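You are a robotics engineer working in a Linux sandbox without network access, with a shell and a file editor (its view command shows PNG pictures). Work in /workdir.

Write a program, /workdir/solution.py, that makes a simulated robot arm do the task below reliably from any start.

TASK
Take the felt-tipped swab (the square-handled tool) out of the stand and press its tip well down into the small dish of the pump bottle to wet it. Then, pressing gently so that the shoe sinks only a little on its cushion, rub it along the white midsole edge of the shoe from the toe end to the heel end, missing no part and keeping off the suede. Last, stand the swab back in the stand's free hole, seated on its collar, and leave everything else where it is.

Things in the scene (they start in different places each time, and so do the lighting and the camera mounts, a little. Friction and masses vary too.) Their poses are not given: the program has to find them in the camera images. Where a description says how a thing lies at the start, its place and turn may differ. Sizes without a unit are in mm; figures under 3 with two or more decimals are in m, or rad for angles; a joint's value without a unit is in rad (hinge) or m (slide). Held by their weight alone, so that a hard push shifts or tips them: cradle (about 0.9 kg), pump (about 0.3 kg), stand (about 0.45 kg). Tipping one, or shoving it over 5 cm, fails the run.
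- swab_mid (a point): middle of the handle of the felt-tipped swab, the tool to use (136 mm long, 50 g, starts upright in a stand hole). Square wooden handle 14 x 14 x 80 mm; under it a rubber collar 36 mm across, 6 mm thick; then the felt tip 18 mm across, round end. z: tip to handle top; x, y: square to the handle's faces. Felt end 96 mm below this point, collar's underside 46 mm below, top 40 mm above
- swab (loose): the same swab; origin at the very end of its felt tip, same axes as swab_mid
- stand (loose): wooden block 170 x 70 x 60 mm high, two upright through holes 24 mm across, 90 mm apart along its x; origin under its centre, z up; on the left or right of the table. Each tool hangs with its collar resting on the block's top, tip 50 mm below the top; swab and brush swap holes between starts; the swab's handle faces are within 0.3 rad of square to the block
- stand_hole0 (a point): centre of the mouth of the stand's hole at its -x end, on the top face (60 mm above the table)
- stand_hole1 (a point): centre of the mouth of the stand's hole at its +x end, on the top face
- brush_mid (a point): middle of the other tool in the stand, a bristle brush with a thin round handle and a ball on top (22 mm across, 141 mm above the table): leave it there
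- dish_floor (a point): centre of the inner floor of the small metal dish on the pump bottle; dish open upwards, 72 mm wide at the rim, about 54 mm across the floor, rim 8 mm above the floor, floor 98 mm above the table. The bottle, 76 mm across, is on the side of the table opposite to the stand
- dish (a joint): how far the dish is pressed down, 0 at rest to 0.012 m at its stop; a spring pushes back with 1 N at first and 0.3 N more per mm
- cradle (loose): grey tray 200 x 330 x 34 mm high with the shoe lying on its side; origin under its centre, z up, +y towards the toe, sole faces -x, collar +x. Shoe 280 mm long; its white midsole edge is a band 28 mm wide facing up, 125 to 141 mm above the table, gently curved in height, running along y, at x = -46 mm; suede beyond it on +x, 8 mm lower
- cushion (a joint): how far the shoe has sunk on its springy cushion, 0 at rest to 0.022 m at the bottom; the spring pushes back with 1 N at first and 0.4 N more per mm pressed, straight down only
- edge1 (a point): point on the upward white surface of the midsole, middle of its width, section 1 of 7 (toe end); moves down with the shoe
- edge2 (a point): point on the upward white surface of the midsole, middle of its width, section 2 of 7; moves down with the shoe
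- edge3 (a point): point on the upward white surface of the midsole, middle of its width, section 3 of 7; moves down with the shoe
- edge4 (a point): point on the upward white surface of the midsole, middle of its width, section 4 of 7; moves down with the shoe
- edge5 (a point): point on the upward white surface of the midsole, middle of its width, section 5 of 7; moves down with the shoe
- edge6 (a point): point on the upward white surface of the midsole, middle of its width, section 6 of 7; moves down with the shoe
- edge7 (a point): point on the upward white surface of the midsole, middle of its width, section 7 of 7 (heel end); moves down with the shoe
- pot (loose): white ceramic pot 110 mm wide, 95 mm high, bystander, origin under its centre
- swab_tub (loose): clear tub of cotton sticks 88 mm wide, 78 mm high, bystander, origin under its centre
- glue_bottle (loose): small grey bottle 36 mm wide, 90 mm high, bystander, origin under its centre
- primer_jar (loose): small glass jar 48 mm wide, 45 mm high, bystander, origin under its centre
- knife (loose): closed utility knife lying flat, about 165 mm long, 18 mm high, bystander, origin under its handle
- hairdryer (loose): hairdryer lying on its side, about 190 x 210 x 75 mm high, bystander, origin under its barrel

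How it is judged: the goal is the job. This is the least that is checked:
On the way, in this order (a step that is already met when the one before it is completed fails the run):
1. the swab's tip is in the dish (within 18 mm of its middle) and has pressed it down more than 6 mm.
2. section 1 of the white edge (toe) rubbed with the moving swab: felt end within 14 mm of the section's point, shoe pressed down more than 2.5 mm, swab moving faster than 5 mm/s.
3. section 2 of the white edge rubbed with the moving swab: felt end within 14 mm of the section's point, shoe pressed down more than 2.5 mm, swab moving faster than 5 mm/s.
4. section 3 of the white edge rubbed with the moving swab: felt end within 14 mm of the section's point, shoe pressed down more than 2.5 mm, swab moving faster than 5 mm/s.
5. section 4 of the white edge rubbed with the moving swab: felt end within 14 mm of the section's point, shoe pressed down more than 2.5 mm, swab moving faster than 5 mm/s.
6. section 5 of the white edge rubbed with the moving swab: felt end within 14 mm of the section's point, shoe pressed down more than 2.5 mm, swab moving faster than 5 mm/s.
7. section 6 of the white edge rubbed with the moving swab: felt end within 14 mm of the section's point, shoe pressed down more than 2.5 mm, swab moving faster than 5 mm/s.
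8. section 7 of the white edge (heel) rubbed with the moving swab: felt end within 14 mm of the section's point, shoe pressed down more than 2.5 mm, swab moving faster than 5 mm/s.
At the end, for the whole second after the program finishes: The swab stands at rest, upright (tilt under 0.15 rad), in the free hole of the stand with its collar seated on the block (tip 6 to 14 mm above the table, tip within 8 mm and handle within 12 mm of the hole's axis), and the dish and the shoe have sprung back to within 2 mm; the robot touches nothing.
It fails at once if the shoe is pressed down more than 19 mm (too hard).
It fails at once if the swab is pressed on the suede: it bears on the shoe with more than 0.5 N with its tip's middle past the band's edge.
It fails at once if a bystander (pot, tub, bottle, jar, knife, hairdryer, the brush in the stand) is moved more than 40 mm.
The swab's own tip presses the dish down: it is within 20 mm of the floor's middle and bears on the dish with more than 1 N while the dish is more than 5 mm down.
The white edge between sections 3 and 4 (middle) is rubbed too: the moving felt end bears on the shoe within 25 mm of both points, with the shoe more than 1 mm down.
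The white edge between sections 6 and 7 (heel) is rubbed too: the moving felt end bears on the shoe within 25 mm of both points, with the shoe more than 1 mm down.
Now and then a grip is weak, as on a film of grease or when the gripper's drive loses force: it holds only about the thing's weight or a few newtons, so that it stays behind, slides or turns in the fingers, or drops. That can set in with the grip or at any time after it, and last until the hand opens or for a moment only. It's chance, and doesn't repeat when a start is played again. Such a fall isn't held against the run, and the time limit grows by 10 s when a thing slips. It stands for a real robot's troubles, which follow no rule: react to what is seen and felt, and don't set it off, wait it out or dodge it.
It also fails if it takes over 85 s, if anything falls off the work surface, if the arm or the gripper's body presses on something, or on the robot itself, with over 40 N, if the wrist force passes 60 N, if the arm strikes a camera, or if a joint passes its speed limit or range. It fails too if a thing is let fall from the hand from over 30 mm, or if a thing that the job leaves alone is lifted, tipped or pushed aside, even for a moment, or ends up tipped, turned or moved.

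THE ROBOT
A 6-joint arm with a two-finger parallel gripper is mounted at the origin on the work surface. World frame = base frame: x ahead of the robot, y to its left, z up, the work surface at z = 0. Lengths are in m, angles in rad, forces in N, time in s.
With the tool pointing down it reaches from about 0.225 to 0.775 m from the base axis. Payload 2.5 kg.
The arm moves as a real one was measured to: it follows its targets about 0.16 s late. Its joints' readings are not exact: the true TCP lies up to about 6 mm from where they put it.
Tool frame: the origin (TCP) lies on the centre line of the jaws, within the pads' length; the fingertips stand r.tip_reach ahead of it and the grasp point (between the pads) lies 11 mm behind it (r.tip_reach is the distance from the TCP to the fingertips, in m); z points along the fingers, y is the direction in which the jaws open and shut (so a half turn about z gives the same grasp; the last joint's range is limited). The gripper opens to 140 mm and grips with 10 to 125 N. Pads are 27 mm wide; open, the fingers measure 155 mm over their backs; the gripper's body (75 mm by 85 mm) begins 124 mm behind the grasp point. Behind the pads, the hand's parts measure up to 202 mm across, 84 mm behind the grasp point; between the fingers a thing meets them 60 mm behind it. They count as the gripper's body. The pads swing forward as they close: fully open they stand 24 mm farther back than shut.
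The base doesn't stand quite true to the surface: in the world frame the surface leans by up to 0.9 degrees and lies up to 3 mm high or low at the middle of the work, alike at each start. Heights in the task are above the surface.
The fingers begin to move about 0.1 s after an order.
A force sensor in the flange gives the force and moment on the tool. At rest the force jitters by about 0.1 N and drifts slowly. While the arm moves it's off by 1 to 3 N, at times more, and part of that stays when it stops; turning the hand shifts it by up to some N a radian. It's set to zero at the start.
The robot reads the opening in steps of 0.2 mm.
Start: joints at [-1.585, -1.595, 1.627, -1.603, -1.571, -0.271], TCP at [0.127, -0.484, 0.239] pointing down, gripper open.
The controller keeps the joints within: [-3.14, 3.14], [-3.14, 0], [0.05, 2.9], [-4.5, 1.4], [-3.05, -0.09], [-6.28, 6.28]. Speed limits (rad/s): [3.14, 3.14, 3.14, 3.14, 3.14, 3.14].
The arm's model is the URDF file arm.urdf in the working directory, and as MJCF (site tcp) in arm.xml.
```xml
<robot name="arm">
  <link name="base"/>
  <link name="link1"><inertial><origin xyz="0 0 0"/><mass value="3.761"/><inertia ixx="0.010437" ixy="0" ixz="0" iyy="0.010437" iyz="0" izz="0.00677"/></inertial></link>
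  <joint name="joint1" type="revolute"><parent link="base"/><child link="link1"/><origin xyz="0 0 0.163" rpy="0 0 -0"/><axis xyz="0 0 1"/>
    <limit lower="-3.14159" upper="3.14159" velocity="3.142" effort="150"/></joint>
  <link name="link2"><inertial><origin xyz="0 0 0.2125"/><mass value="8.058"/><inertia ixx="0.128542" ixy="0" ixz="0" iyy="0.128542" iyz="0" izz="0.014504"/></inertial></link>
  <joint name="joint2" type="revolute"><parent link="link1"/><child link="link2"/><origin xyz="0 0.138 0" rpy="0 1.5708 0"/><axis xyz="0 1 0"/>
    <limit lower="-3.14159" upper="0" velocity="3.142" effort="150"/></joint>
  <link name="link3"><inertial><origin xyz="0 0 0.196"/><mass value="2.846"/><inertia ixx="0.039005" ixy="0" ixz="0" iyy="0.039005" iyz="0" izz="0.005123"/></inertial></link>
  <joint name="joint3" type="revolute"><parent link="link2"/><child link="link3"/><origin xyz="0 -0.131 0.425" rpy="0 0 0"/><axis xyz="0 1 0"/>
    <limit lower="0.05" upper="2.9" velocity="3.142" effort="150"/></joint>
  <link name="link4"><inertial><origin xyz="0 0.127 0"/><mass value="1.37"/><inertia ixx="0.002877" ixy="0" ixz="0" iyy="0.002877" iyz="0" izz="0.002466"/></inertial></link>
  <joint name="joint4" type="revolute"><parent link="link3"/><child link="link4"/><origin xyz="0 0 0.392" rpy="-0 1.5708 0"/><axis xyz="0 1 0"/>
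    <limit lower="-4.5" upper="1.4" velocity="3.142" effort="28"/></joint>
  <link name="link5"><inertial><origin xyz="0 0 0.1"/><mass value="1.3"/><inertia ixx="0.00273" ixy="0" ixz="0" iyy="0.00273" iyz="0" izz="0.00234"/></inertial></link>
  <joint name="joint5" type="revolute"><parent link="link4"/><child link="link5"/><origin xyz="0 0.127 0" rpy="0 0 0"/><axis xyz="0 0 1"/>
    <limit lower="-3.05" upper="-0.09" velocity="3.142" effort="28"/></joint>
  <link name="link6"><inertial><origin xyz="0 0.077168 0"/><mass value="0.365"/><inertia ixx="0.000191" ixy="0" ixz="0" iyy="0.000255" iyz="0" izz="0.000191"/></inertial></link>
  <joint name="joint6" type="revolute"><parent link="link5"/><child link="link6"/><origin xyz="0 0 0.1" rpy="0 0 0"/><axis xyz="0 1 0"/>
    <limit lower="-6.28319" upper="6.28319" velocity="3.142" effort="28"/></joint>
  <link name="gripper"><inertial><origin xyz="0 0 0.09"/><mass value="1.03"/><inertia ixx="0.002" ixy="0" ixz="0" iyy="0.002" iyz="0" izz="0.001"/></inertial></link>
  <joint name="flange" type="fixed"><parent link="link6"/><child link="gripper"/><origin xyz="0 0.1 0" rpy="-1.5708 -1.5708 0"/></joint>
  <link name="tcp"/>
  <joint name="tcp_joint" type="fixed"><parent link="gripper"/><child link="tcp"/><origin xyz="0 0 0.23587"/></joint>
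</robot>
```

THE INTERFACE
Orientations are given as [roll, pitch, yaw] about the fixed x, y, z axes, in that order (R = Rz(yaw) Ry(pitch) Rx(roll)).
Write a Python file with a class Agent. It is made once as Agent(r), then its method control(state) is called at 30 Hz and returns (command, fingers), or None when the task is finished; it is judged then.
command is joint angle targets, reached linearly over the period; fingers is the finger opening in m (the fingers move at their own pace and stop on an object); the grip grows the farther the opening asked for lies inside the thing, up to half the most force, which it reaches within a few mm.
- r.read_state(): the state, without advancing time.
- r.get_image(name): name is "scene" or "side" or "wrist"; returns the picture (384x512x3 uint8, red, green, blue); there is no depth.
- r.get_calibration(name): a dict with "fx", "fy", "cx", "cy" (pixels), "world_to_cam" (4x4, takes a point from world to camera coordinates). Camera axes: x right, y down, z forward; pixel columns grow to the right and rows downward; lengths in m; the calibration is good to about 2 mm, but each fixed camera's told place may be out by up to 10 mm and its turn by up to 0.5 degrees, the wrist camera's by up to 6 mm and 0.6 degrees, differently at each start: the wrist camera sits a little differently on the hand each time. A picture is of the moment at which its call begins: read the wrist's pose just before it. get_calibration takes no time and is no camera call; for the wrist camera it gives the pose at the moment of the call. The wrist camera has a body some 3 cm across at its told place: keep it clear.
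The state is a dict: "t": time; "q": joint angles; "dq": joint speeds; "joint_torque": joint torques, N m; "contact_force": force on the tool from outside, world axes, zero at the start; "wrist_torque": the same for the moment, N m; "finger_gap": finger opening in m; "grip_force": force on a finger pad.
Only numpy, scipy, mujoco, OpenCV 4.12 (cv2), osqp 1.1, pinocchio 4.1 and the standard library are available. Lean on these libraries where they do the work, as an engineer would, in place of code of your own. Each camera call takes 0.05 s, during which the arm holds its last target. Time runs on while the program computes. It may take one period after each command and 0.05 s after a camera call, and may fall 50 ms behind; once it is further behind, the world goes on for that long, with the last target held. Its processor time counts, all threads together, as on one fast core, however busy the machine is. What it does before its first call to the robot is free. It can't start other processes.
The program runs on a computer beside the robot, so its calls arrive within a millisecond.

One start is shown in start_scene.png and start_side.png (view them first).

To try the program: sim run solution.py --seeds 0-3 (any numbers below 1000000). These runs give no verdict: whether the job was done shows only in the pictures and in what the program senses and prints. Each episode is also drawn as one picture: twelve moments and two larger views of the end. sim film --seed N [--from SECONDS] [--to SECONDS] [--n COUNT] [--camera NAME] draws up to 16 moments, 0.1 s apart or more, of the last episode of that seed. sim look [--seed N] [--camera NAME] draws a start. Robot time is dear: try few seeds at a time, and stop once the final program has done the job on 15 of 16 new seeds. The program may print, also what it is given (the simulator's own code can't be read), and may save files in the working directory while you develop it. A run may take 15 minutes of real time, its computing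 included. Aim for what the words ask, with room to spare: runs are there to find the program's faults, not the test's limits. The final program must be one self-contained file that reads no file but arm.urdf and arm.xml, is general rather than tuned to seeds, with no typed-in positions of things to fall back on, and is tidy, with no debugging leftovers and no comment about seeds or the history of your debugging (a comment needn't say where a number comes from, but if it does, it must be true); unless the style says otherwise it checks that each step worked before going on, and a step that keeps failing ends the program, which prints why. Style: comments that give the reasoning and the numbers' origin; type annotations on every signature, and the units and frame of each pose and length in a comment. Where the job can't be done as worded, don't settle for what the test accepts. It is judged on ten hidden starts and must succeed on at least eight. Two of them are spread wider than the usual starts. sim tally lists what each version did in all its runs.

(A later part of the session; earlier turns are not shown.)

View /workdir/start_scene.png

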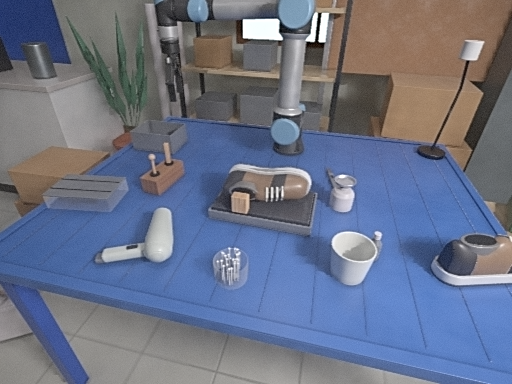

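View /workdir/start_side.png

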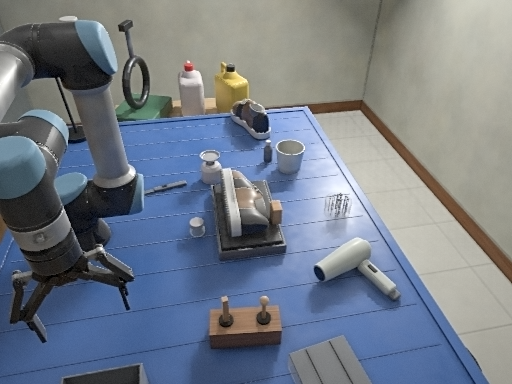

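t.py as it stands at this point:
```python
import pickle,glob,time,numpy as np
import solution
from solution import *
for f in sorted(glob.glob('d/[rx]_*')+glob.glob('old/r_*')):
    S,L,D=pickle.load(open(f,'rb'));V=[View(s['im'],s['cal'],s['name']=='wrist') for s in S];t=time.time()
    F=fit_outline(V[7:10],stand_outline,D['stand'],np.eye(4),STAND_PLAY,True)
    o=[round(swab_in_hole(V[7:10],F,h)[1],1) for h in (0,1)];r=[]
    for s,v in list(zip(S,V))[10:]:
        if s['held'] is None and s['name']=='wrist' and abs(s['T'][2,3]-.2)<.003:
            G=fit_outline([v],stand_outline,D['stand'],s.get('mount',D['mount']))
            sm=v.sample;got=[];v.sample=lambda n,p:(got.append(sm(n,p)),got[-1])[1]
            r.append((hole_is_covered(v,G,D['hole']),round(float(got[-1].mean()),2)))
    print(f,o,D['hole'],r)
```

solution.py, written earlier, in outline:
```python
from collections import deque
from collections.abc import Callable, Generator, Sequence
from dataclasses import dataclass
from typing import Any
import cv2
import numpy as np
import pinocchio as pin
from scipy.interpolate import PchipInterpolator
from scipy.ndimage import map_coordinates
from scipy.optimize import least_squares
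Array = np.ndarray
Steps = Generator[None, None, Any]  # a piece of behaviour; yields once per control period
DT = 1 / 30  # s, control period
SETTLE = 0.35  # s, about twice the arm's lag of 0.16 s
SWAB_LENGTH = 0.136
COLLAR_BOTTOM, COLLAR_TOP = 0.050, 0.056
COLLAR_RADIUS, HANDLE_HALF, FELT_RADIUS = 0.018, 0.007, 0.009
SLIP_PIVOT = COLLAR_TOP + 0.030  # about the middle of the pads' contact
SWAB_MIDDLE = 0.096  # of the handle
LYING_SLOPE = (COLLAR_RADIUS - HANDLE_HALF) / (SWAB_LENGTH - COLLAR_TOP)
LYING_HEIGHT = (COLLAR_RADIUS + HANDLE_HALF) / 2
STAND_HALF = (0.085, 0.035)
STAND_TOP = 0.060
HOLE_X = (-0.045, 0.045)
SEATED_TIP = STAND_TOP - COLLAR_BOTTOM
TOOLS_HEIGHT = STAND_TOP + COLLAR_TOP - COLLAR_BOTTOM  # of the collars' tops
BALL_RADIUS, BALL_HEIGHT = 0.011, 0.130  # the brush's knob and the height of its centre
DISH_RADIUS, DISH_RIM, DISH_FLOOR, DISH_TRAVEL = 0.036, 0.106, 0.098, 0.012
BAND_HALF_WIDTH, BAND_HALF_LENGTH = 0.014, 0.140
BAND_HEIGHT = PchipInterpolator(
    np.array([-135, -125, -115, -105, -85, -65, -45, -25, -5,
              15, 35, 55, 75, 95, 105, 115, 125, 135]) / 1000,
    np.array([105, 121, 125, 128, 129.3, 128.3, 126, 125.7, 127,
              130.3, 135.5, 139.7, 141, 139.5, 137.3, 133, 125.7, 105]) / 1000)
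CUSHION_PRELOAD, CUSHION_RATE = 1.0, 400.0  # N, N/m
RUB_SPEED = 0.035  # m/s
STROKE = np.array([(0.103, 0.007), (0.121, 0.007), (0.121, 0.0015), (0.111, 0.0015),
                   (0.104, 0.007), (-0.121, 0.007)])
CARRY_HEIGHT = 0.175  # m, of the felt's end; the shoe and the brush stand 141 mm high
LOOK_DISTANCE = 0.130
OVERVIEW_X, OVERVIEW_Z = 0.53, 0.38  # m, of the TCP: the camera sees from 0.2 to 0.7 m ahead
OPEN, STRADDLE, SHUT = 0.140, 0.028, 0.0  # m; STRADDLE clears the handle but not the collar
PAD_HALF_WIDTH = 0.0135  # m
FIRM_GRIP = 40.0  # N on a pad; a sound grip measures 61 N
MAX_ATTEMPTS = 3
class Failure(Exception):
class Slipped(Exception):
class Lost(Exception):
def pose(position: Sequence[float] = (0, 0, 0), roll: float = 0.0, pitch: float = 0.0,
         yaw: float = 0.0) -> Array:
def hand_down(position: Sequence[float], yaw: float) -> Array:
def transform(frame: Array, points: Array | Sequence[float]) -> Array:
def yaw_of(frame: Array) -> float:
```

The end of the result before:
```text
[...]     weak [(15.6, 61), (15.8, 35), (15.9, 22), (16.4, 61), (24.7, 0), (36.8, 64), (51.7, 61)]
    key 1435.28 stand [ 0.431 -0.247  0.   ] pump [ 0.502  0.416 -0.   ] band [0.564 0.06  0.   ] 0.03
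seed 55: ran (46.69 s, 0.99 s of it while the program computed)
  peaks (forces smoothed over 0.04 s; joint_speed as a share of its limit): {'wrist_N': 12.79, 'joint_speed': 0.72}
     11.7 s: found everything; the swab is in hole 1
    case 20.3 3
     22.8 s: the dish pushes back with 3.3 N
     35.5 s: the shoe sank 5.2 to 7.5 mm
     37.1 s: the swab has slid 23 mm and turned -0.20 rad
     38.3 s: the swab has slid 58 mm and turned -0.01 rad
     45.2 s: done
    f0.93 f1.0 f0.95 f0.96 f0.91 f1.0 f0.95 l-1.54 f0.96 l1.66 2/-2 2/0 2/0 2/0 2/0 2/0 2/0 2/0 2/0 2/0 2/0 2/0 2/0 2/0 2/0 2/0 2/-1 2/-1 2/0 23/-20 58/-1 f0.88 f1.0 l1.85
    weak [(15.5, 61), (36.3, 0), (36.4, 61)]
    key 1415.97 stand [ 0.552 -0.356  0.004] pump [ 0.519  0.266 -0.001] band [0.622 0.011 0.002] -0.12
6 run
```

```bash
cd /workdir; (cat solution.py devtail.py slip.py; echo "CASE=[(0.05,25)]") | sed "s#d/r_#d/s_#" > dev.py; sim run dev.py --seeds 56 | grep -v -e printed -e drawn; awk 'length>100{print FILENAME": "FNR}' solution.py; python -m pyflakes solution.py 2>&1 | head; sim run solution.py --seeds 100-107 | grep -v printed
```

```text
seed 56: ran (50.97 s, 0.85 s of it while the program computed)
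  peaks (forces smoothed over 0.04 s; joint_speed as a share of its limit): {'wrist_N': 16.27, 'joint_speed': 0.74}
     12.8 s: found everything; the swab is in hole 0
    case 0.05 25
     17.4 s: the swab has slid 68 mm and turned -0.16 rad
     17.4 s: taking the swab back for a fresh grip
     17.4 s: the swab has left the fingers
     28.1 s: the dish pushes back with 3.3 N
     41.4 s: the shoe sank 4.0 to 7.7 mm
     49.5 s: done
    f0.96 f1.0 f0.93 f0.95 f0.96 f1.0 f0.92 l2.74 f0.88 l-1.21 68/-16 f0.91 f0.85 l3.01 -4/1 -2/1 -4/0 -4/1 -4/1 -4/1 -4/0 -4/0 -2/0 -4/1 -4/1 -2/0 -2/0 -4/1 -4/1 -4/1 -4/0 -4/1 -4/0 -4/1 f0.88 f0.88 l3.46
    weak [(16.0, 61), (16.6, 0), (20.9, 61)]
    key 1433.75 stand [ 0.454  0.231 -0.001] pump [ 0.446 -0.406 -0.   ] band [ 0.532 -0.115  0.   ] 0.09
1 run
seed 100: ran (43.68 s, 0.97 s of it while the program computed)
  peaks (forces smoothed over 0.04 s; joint_speed as a share of its limit): {'wrist_N': 12.72, 'joint_speed': 0.72}
     11.6 s: found everything; the swab is in hole 1
     22.3 s: the dish pushes back with 3.7 N
     34.9 s: the shoe sank 5.4 to 7.4 mm
     42.3 s: done
seed 101: ran (46.36 s, 0.94 s of it while the program computed)
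  peaks (forces smoothed over 0.04 s; joint_speed as a share of its limit): {'wrist_N': 16.42, 'joint_speed': 0.72}
     12.9 s: found everything; the swab is in hole 0
     23.7 s: the dish pushes back with 4.0 N
     37.2 s: the shoe sank 5.0 to 7.6 mm
     45.0 s: done
seed 102: ran (46.09 s, 0.94 s of it while the program computed)
  peaks (forces smoothed over 0.04 s; joint_speed as a share of its limit): {'wrist_N': 13.3, 'joint_speed': 0.76}
     13.5 s: found everything; the swab is in hole 1
     23.5 s: the dish pushes back with 3.9 N
     36.5 s: the shoe sank 6.1 to 7.4 mm
     44.7 s: done
seed 103: ran (45.06 s, 0.97 s of it while the program computed)
  peaks (forces smoothed over 0.04 s; joint_speed as a share of its limit): {'wrist_N': 15.79, 'joint_speed': 0.73}
     12.2 s: found everything; the swab is in hole 1
     23.1 s: the dish pushes back with 3.8 N
     36.3 s: the shoe sank 6.1 to 8.1 mm
     43.7 s: done
seed 104: ran (45.03 s, 0.85 s of it while the program computed)
  peaks (forces smoothed over 0.04 s; joint_speed as a share of its limit): {'wrist_N': 12.96, 'joint_speed': 0.77}
     12.8 s: found everything; the swab is in hole 0
     23.6 s: the dish pushes back with 3.7 N
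     36.5 s: the shoe sank 5.9 to 8.0 mm
     43.7 s: done
seed 105: ran (47.57 s, 0.95 s of it while the program computed)
  peaks (forces smoothed over 0.04 s; joint_speed as a share of its limit): {'wrist_N': 11.37, 'joint_speed': 0.77}
     13.8 s: found everything; the swab is in hole 1
     17.7 s: the grip is weak, 11 N
     25.1 s: the dish pushes back with 3.3 N
     38.5 s: the shoe sank 5.7 to 7.7 mm
     46.2 s: done
seed 106: ran (45.29 s, 0.91 s of it while the program computed)
  peaks (forces smoothed over 0.04 s; joint_speed as a share of its limit): {'wrist_N': 13.96, 'joint_speed': 0.77}
     12.8 s: found everything; the swab is in hole 1
     23.9 s: the dish pushes back with 5.2 N
     36.5 s: the shoe sank 5.1 to 7.4 mm
     43.9 s: done
seed 107: ran (47.25 s, 1.0 s of it while the program computed)
  peaks (forces smoothed over 0.04 s; joint_speed as a share of its limit): {'wrist_N': 14.35, 'joint_speed': 0.76}
     13.8 s: found everything; the swab is in hole 0
     24.4 s: the dish pushes back with 4.2 N
     37.7 s: the shoe sank 5.7 to 7.5 mm
     45.9 s: done
seed 100 drawn, picture: /workdir/pics/film_67_100.png
seed 101 drawn, picture: /workdir/pics/film_67_101.png
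seed 102 drawn, picture: /workdir/pics/film_67_102.png
seed 103 drawn, picture: /workdir/pics/film_67_103.png
seed 104 drawn, picture: /workdir/pics/film_67_104.png
seed 105 drawn, picture: /workdir/pics/film_67_105.png
seed 106 drawn, picture: /workdir/pics/film_67_106.png
seed 107 drawn, picture: /workdir/pics/film_67_107.png
8 run
```

```bash
cd /workdir; sim run solution.py --seeds 108-115 | grep -v -e printed -e drawn; python -c "
import cv2,glob,numpy as np
I=[cv2.imread(sorted(glob.glob(f'pics/film_*_{s}.png'))[-1])[675:] for s in range(100,116)]
I=[cv2.resize(i,None,fx=.55,fy=.55,interpolation=cv2.INTER_AREA) for i in I]+[np.zeros((248,660,3),np.uint8)]*2
I=[cv2.resize(i,(660,248)) for i in I]
cv2.imwrite('m.png',np.vstack([np.hstack(I[i:i+3]) for i in range(0,18,3)]))"; sim film --seed 106 --from 21 --to 38 --n 16 --camera wrist
```

View /workdir/m.png

```text
seed 108: ran (47.73 s, 0.97 s of it while the program computed)
  peaks (forces smoothed over 0.04 s; joint_speed as a share of its limit): {'wrist_N': 13.73, 'joint_speed': 0.75}
     13.9 s: found everything; the swab is in hole 0
     17.4 s: the grip is weak, 11 N
     24.9 s: the dish pushes back with 4.6 N
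     38.5 s: the shoe sank 5.3 to 7.6 mm
     46.4 s: done
seed 109: ran (44.25 s, 0.93 s of it while the program computed)
  peaks (forces smoothed over 0.04 s; joint_speed as a share of its limit): {'wrist_N': 11.35, 'joint_speed': 0.72}
     11.8 s: found everything; the swab is in hole 0
     22.8 s: the dish pushes back with 3.8 N
     35.5 s: the shoe sank 5.1 to 8.0 mm
     42.9 s: done
seed 110: ran (43.89 s, 0.97 s of it while the program computed)
  peaks (forces smoothed over 0.04 s; joint_speed as a share of its limit): {'wrist_N': 11.37, 'joint_speed': 0.73}
     11.7 s: found everything; the swab is in hole 1
     22.5 s: the dish pushes back with 3.9 N
     35.2 s: the shoe sank 4.6 to 8.0 mm
     42.5 s: done
seed 111: ran (44.44 s, 0.96 s of it while the program computed)
  peaks (forces smoothed over 0.04 s; joint_speed as a share of its limit): {'wrist_N': 14.46, 'joint_speed': 0.73}
     11.9 s: found everything; the swab is in hole 0
     23.0 s: the dish pushes back with 3.6 N
     35.8 s: the shoe sank 5.5 to 7.6 mm
     43.1 s: done
seed 112: ran (45.38 s, 0.89 s of it while the program computed)
  peaks (forces smoothed over 0.04 s; joint_speed as a share of its limit): {'wrist_N': 13.85, 'joint_speed': 0.78}
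     12.8 s: found everything; the swab is in hole 0
     23.9 s: the dish pushes back with 4.4 N
     36.7 s: the shoe sank 4.6 to 8.1 mm
     44.0 s: done
seed 113: ran (45.58 s, 0.9 s of it while the program computed)
  peaks (forces smoothed over 0.04 s; joint_speed as a share of its limit): {'wrist_N': 13.21, 'joint_speed': 0.74}
     12.3 s: found everything; the swab is in hole 1
     22.8 s: the dish pushes back with 3.9 N
     36.0 s: the shoe sank 5.9 to 8.4 mm
     44.2 s: done
seed 114: ran (43.91 s, 0.96 s of it while the program computed)
  peaks (forces smoothed over 0.04 s; joint_speed as a share of its limit): {'wrist_N': 14.31, 'joint_speed': 0.73}
     12.0 s: found everything; the swab is in hole 0
     22.5 s: the dish pushes back with 4.1 N
     35.2 s: the shoe sank 5.0 to 7.6 mm
     42.6 s: done
seed 115: ran (46.51 s, 0.79 s of it while the program computed)
  peaks (forces smoothed over 0.04 s; joint_speed as a share of its limit): {'wrist_N': 14.35, 'joint_speed': 0.72}
     13.1 s: found everything; the swab is in hole 1
     23.2 s: the dish pushes back with 3.8 N
     37.0 s: the shoe sank 5.5 to 8.0 mm
     45.2 s: done
8 run
picture: /workdir/pics/part_6_106.png
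```

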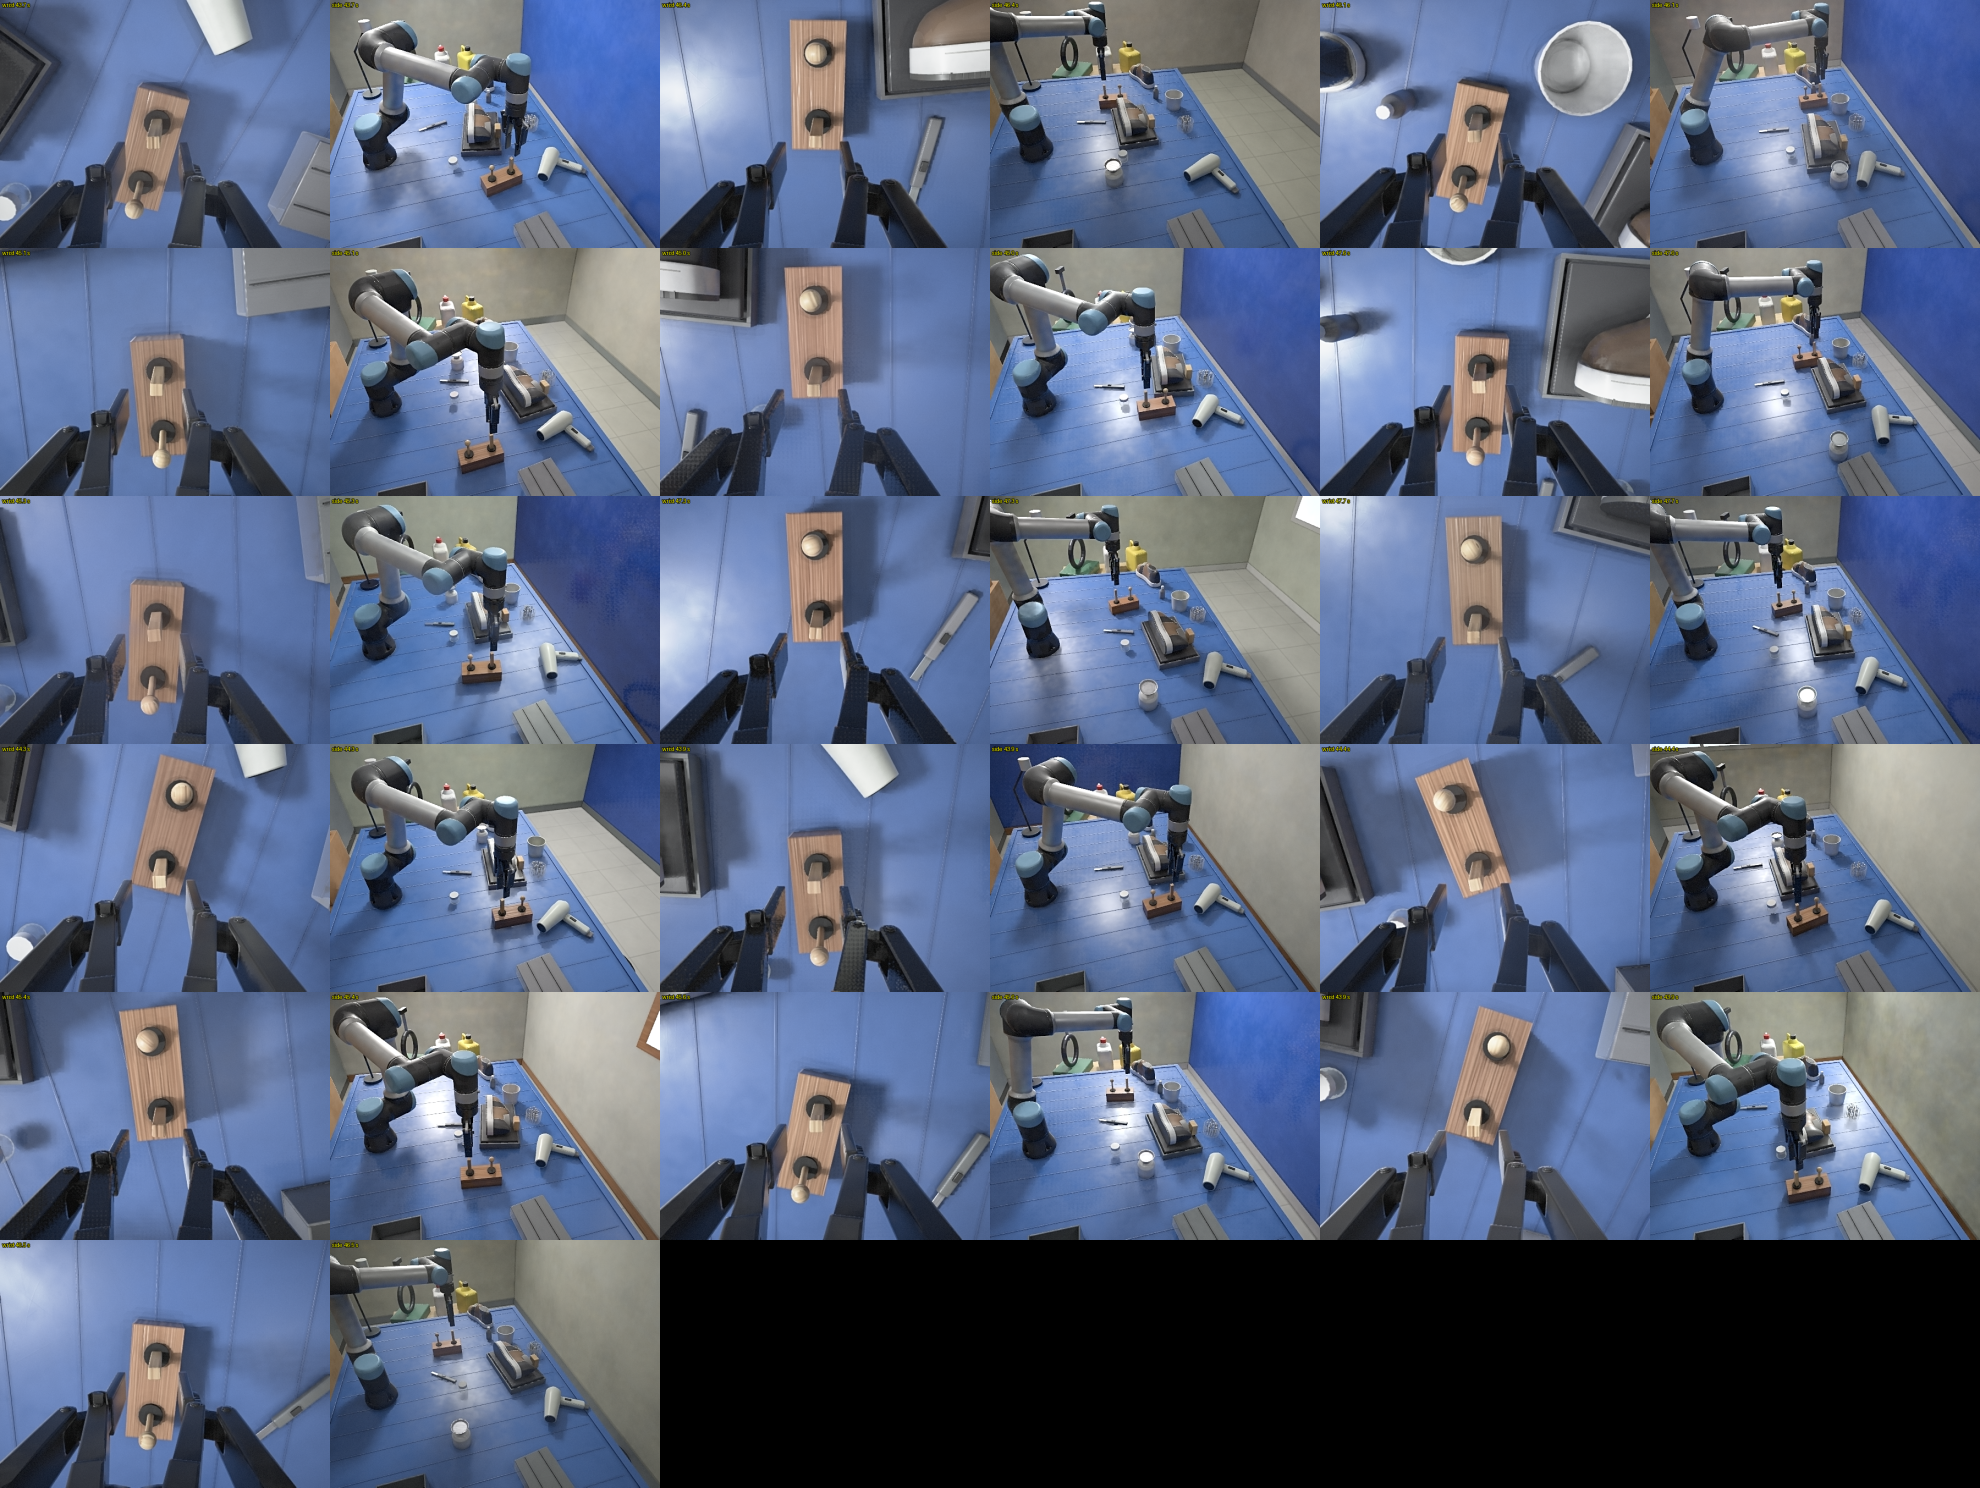

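```bash
cd /workdir; sed "s#d/r_\*#d/s_*#" moved.py > mv2.py; python mv2.py; cat > t.py <<'E'
import pickle,glob,numpy as np
from solution import *
np.set_printoptions(precision=1,suppress=True,linewidth=200)
arm=Arm()
for f in sorted(glob.glob('d/s_*')):
    S,L,D=pickle.load(open(f,'rb'))
    p=transform(np.linalg.inv(D['band']),np.array([(arm.forward(l[0]['q'])@D['grasp'])[:3,3] for l in L]));F=np.array([l[0]['contact_force'][2] for l in L])
    k=np.where((abs(p[:,0])<.003)&(abs(p[:,1])<.125)&(p[:,2]<.16)&(np.array([l[2] for l in L])==0))[0]
    if len(k)<100:continue
    z=F[[i for i in range(k[0],k[0]+30) if abs(p[i+1,2]-p[i,2])<1e-4]].mean();top=k[np.argmax(p[k,1])]
    out=k[(k<top)&(p[k,1]>.105)];back=k[(k>top)&(p[k,1]<.104)&(p[k,1]>.09)]
    o=[]
    for s in S:   # band centre seen from the hand while rubbing, against the tool axis
        if s['held'] is not None and s['name']=='wrist':
            q=transform(np.linalg.inv(D['band']),(s['T']@D['grasp'])[:3,3])
            if abs(q[0])<.003 and abs(q[1])<.1 and q[2]<.145:
                v=View(s['im'],s['cal'],True);r=fit_outline([v],lambda e:band_outline(e)[:2],pose((0,0,-.007))@D['band'],s['mount'],np.array([.01,1e-4,1e-4,1e-4,1e-4,.02]));o.append(transform(np.linalg.inv(r.pose),(s['T']@D['grasp'])[:3,3])[0]*1000)
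    print(f,'toe out sink',round(np.median((F[out]-z-1)/.4),1),'104-90',round(np.median((F[back]-z-1)/.4),1),'y',np.round([p[k,1].max()*1e3,p[k,1].min()*1e3]),'x off',np.round(np.percentile(o,[10,50,90]),1))
E
python t.py; sim tally | tail -30; grep -n -i -e seed -e debug solution.py
```

View /workdir/pics/part_6_106.png

```text
d/s_1401.61.pkl band [0. 0.] pump [-0.1  0. ] stand [0.2 0.2]
d/s_1412.76.pkl band [-0.1  0.2] pump [-0.6 -0. ] stand [-0.4 -0.1]
d/s_1415.97.pkl band [ 0. -0.] pump [ 0.1 -0. ] stand [0.1 0.5]
d/s_1430.34.pkl band [-0.   0.1] pump [-0.4 -0.4] stand [-0.1  0.1]
d/s_1433.75.pkl band [ 0. -0.] pump [-0.2  0.3] stand [0. 0.]
d/s_1435.28.pkl band [-0.8  0.2] pump [-0.2  0. ] stand [0. 0.]
d/s_1439.29.pkl band [0. 0.] pump [-0.1  0.2] stand [-0.9 -0.2]
d/s_1401.61.pkl toe out sink 4.3 104-90 7.3 y [ 121. -121.] x off [-0.1  0.1  0.5]
d/s_1412.76.pkl toe out sink 5.2 104-90 4.8 y [ 121. -121.] x off [-0.8 -0.3  0.8]
d/s_1415.97.pkl toe out sink 5.4 104-90 6.1 y [ 121. -121.] x off [-0.9 -0.6 -0.1]
d/s_1430.34.pkl toe out sink 6.8 104-90 6.0 y [ 121. -121.] x off [0.1 0.2 0.6]
d/s_1433.75.pkl toe out sink 4.4 104-90 4.3 y [ 121. -121.] x off [-0.4 -0.1  0.6]
d/s_1435.28.pkl toe out sink 6.3 104-90 5.8 y [ 121. -121.] x off [-0.1 -0.   0.5]
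versions 1-1: 1 runs
version 2, probe1.py: 4 runs, on seeds 0-3; peak wrist force 1 N, highest fall 0 mm, largest shift of a thing to be left alone 0 mm
version 3, probe2.py: 6 runs, on seeds 0-5; peak wrist force 63 N, highest fall 0 mm, largest shift of a thing to be left alone 0 mm
version 4, probe3.py: 2 runs, on seeds 0-1; peak wrist force 10 N, highest fall 0 mm, largest shift of a thing to be left alone 0 mm
version 5, dev.py: 6 runs, on seeds 0-5; peak wrist force 37 N, highest fall 31 mm, largest shift of a thing to be left alone 1 mm
version 6, dev.py: 12 runs, on seeds 10-21; peak wrist force 18 N, highest fall 0 mm, largest shift of a thing to be left alone 0 mm
version 7, dev.py: 4 runs, on seeds 1,4,13,17; peak wrist force 61 N, highest fall 0 mm, largest shift of a thing to be left alone 0 mm
version 8, dev.py: 4 runs, on seeds 30-33; peak wrist force 18 N, highest fall 145 mm, largest shift of a thing to be left alone 0 mm
version 9, dev.py: 8 runs, on seeds 32,40-46; peak wrist force 30 N, highest fall 0 mm, largest shift of a thing to be left alone 0 mm
version 10, dev.py: 5 runs, on seeds 30-31,34-36; peak wrist force 17 N, highest fall 149 mm, largest shift of a thing to be left alone 0 mm
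version 11, dev.py: 6 runs, on seeds 50-55; peak wrist force 16 N, highest fall 140 mm, largest shift of a thing to be left alone 2 mm
version 12, dev.py: 1 runs, on seeds 56; peak wrist force 16 N, highest fall 0 mm, largest shift of a thing to be left alone 0 mm
version 13, solution.py as it stands: 16 runs, on seeds 100-115; peak wrist force 16 N, highest fall 0 mm, largest shift of a thing to be left alone 0 mm
```

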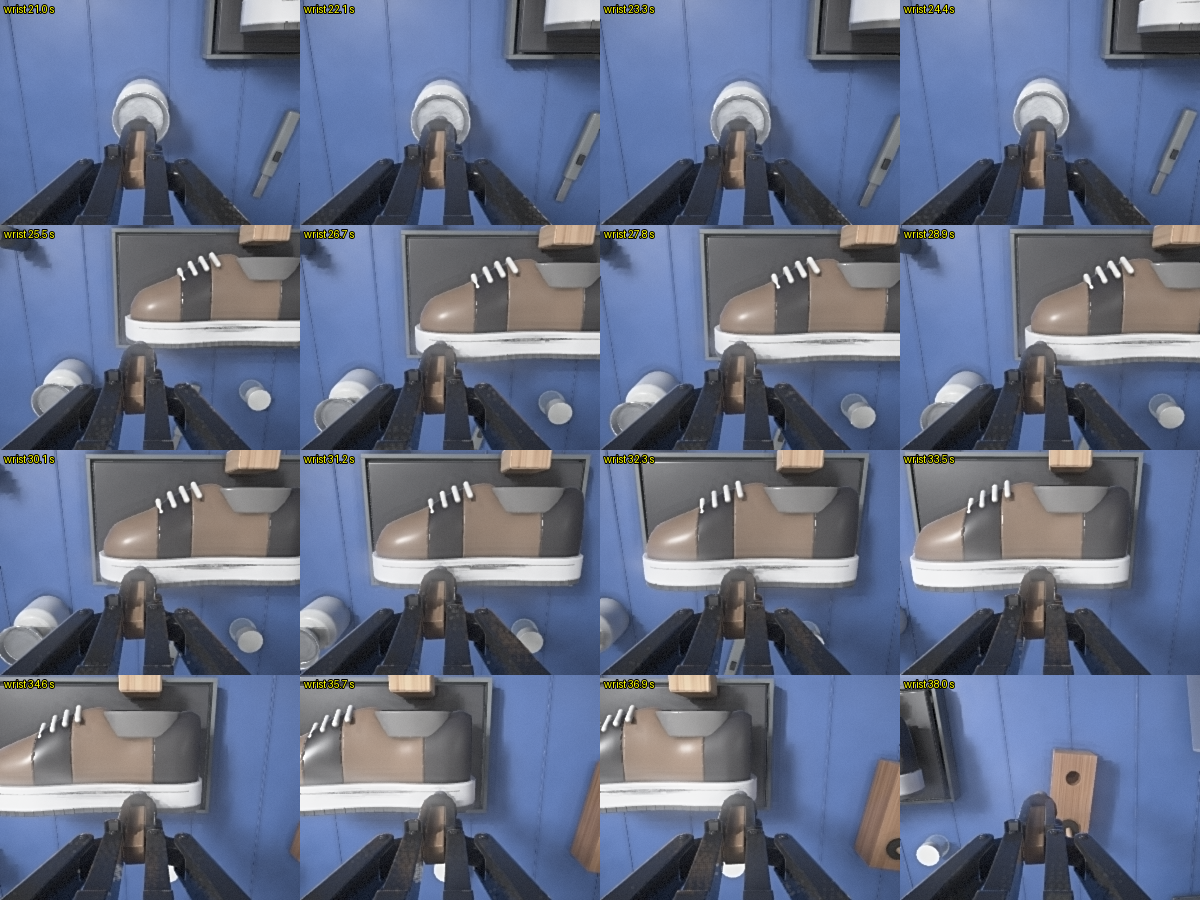

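```bash
cd /workdir; mkdir -p scratch; for f in *.py m*.png d old; do [ "$f" != solution.py ] && mv "$f" scratch/; done; rm -rf __pycache__; ls; sim tally | tail -1
```

```text
arm.urdf
arm.xml
pics
scratch
solution.py
start_scene.png
start_side.png
version 13, solution.py as it stands: 16 runs, on seeds 100-115; peak wrist force 16 N, highest fall 0 mm, largest shift of a thing to be left alone 0 mm
```

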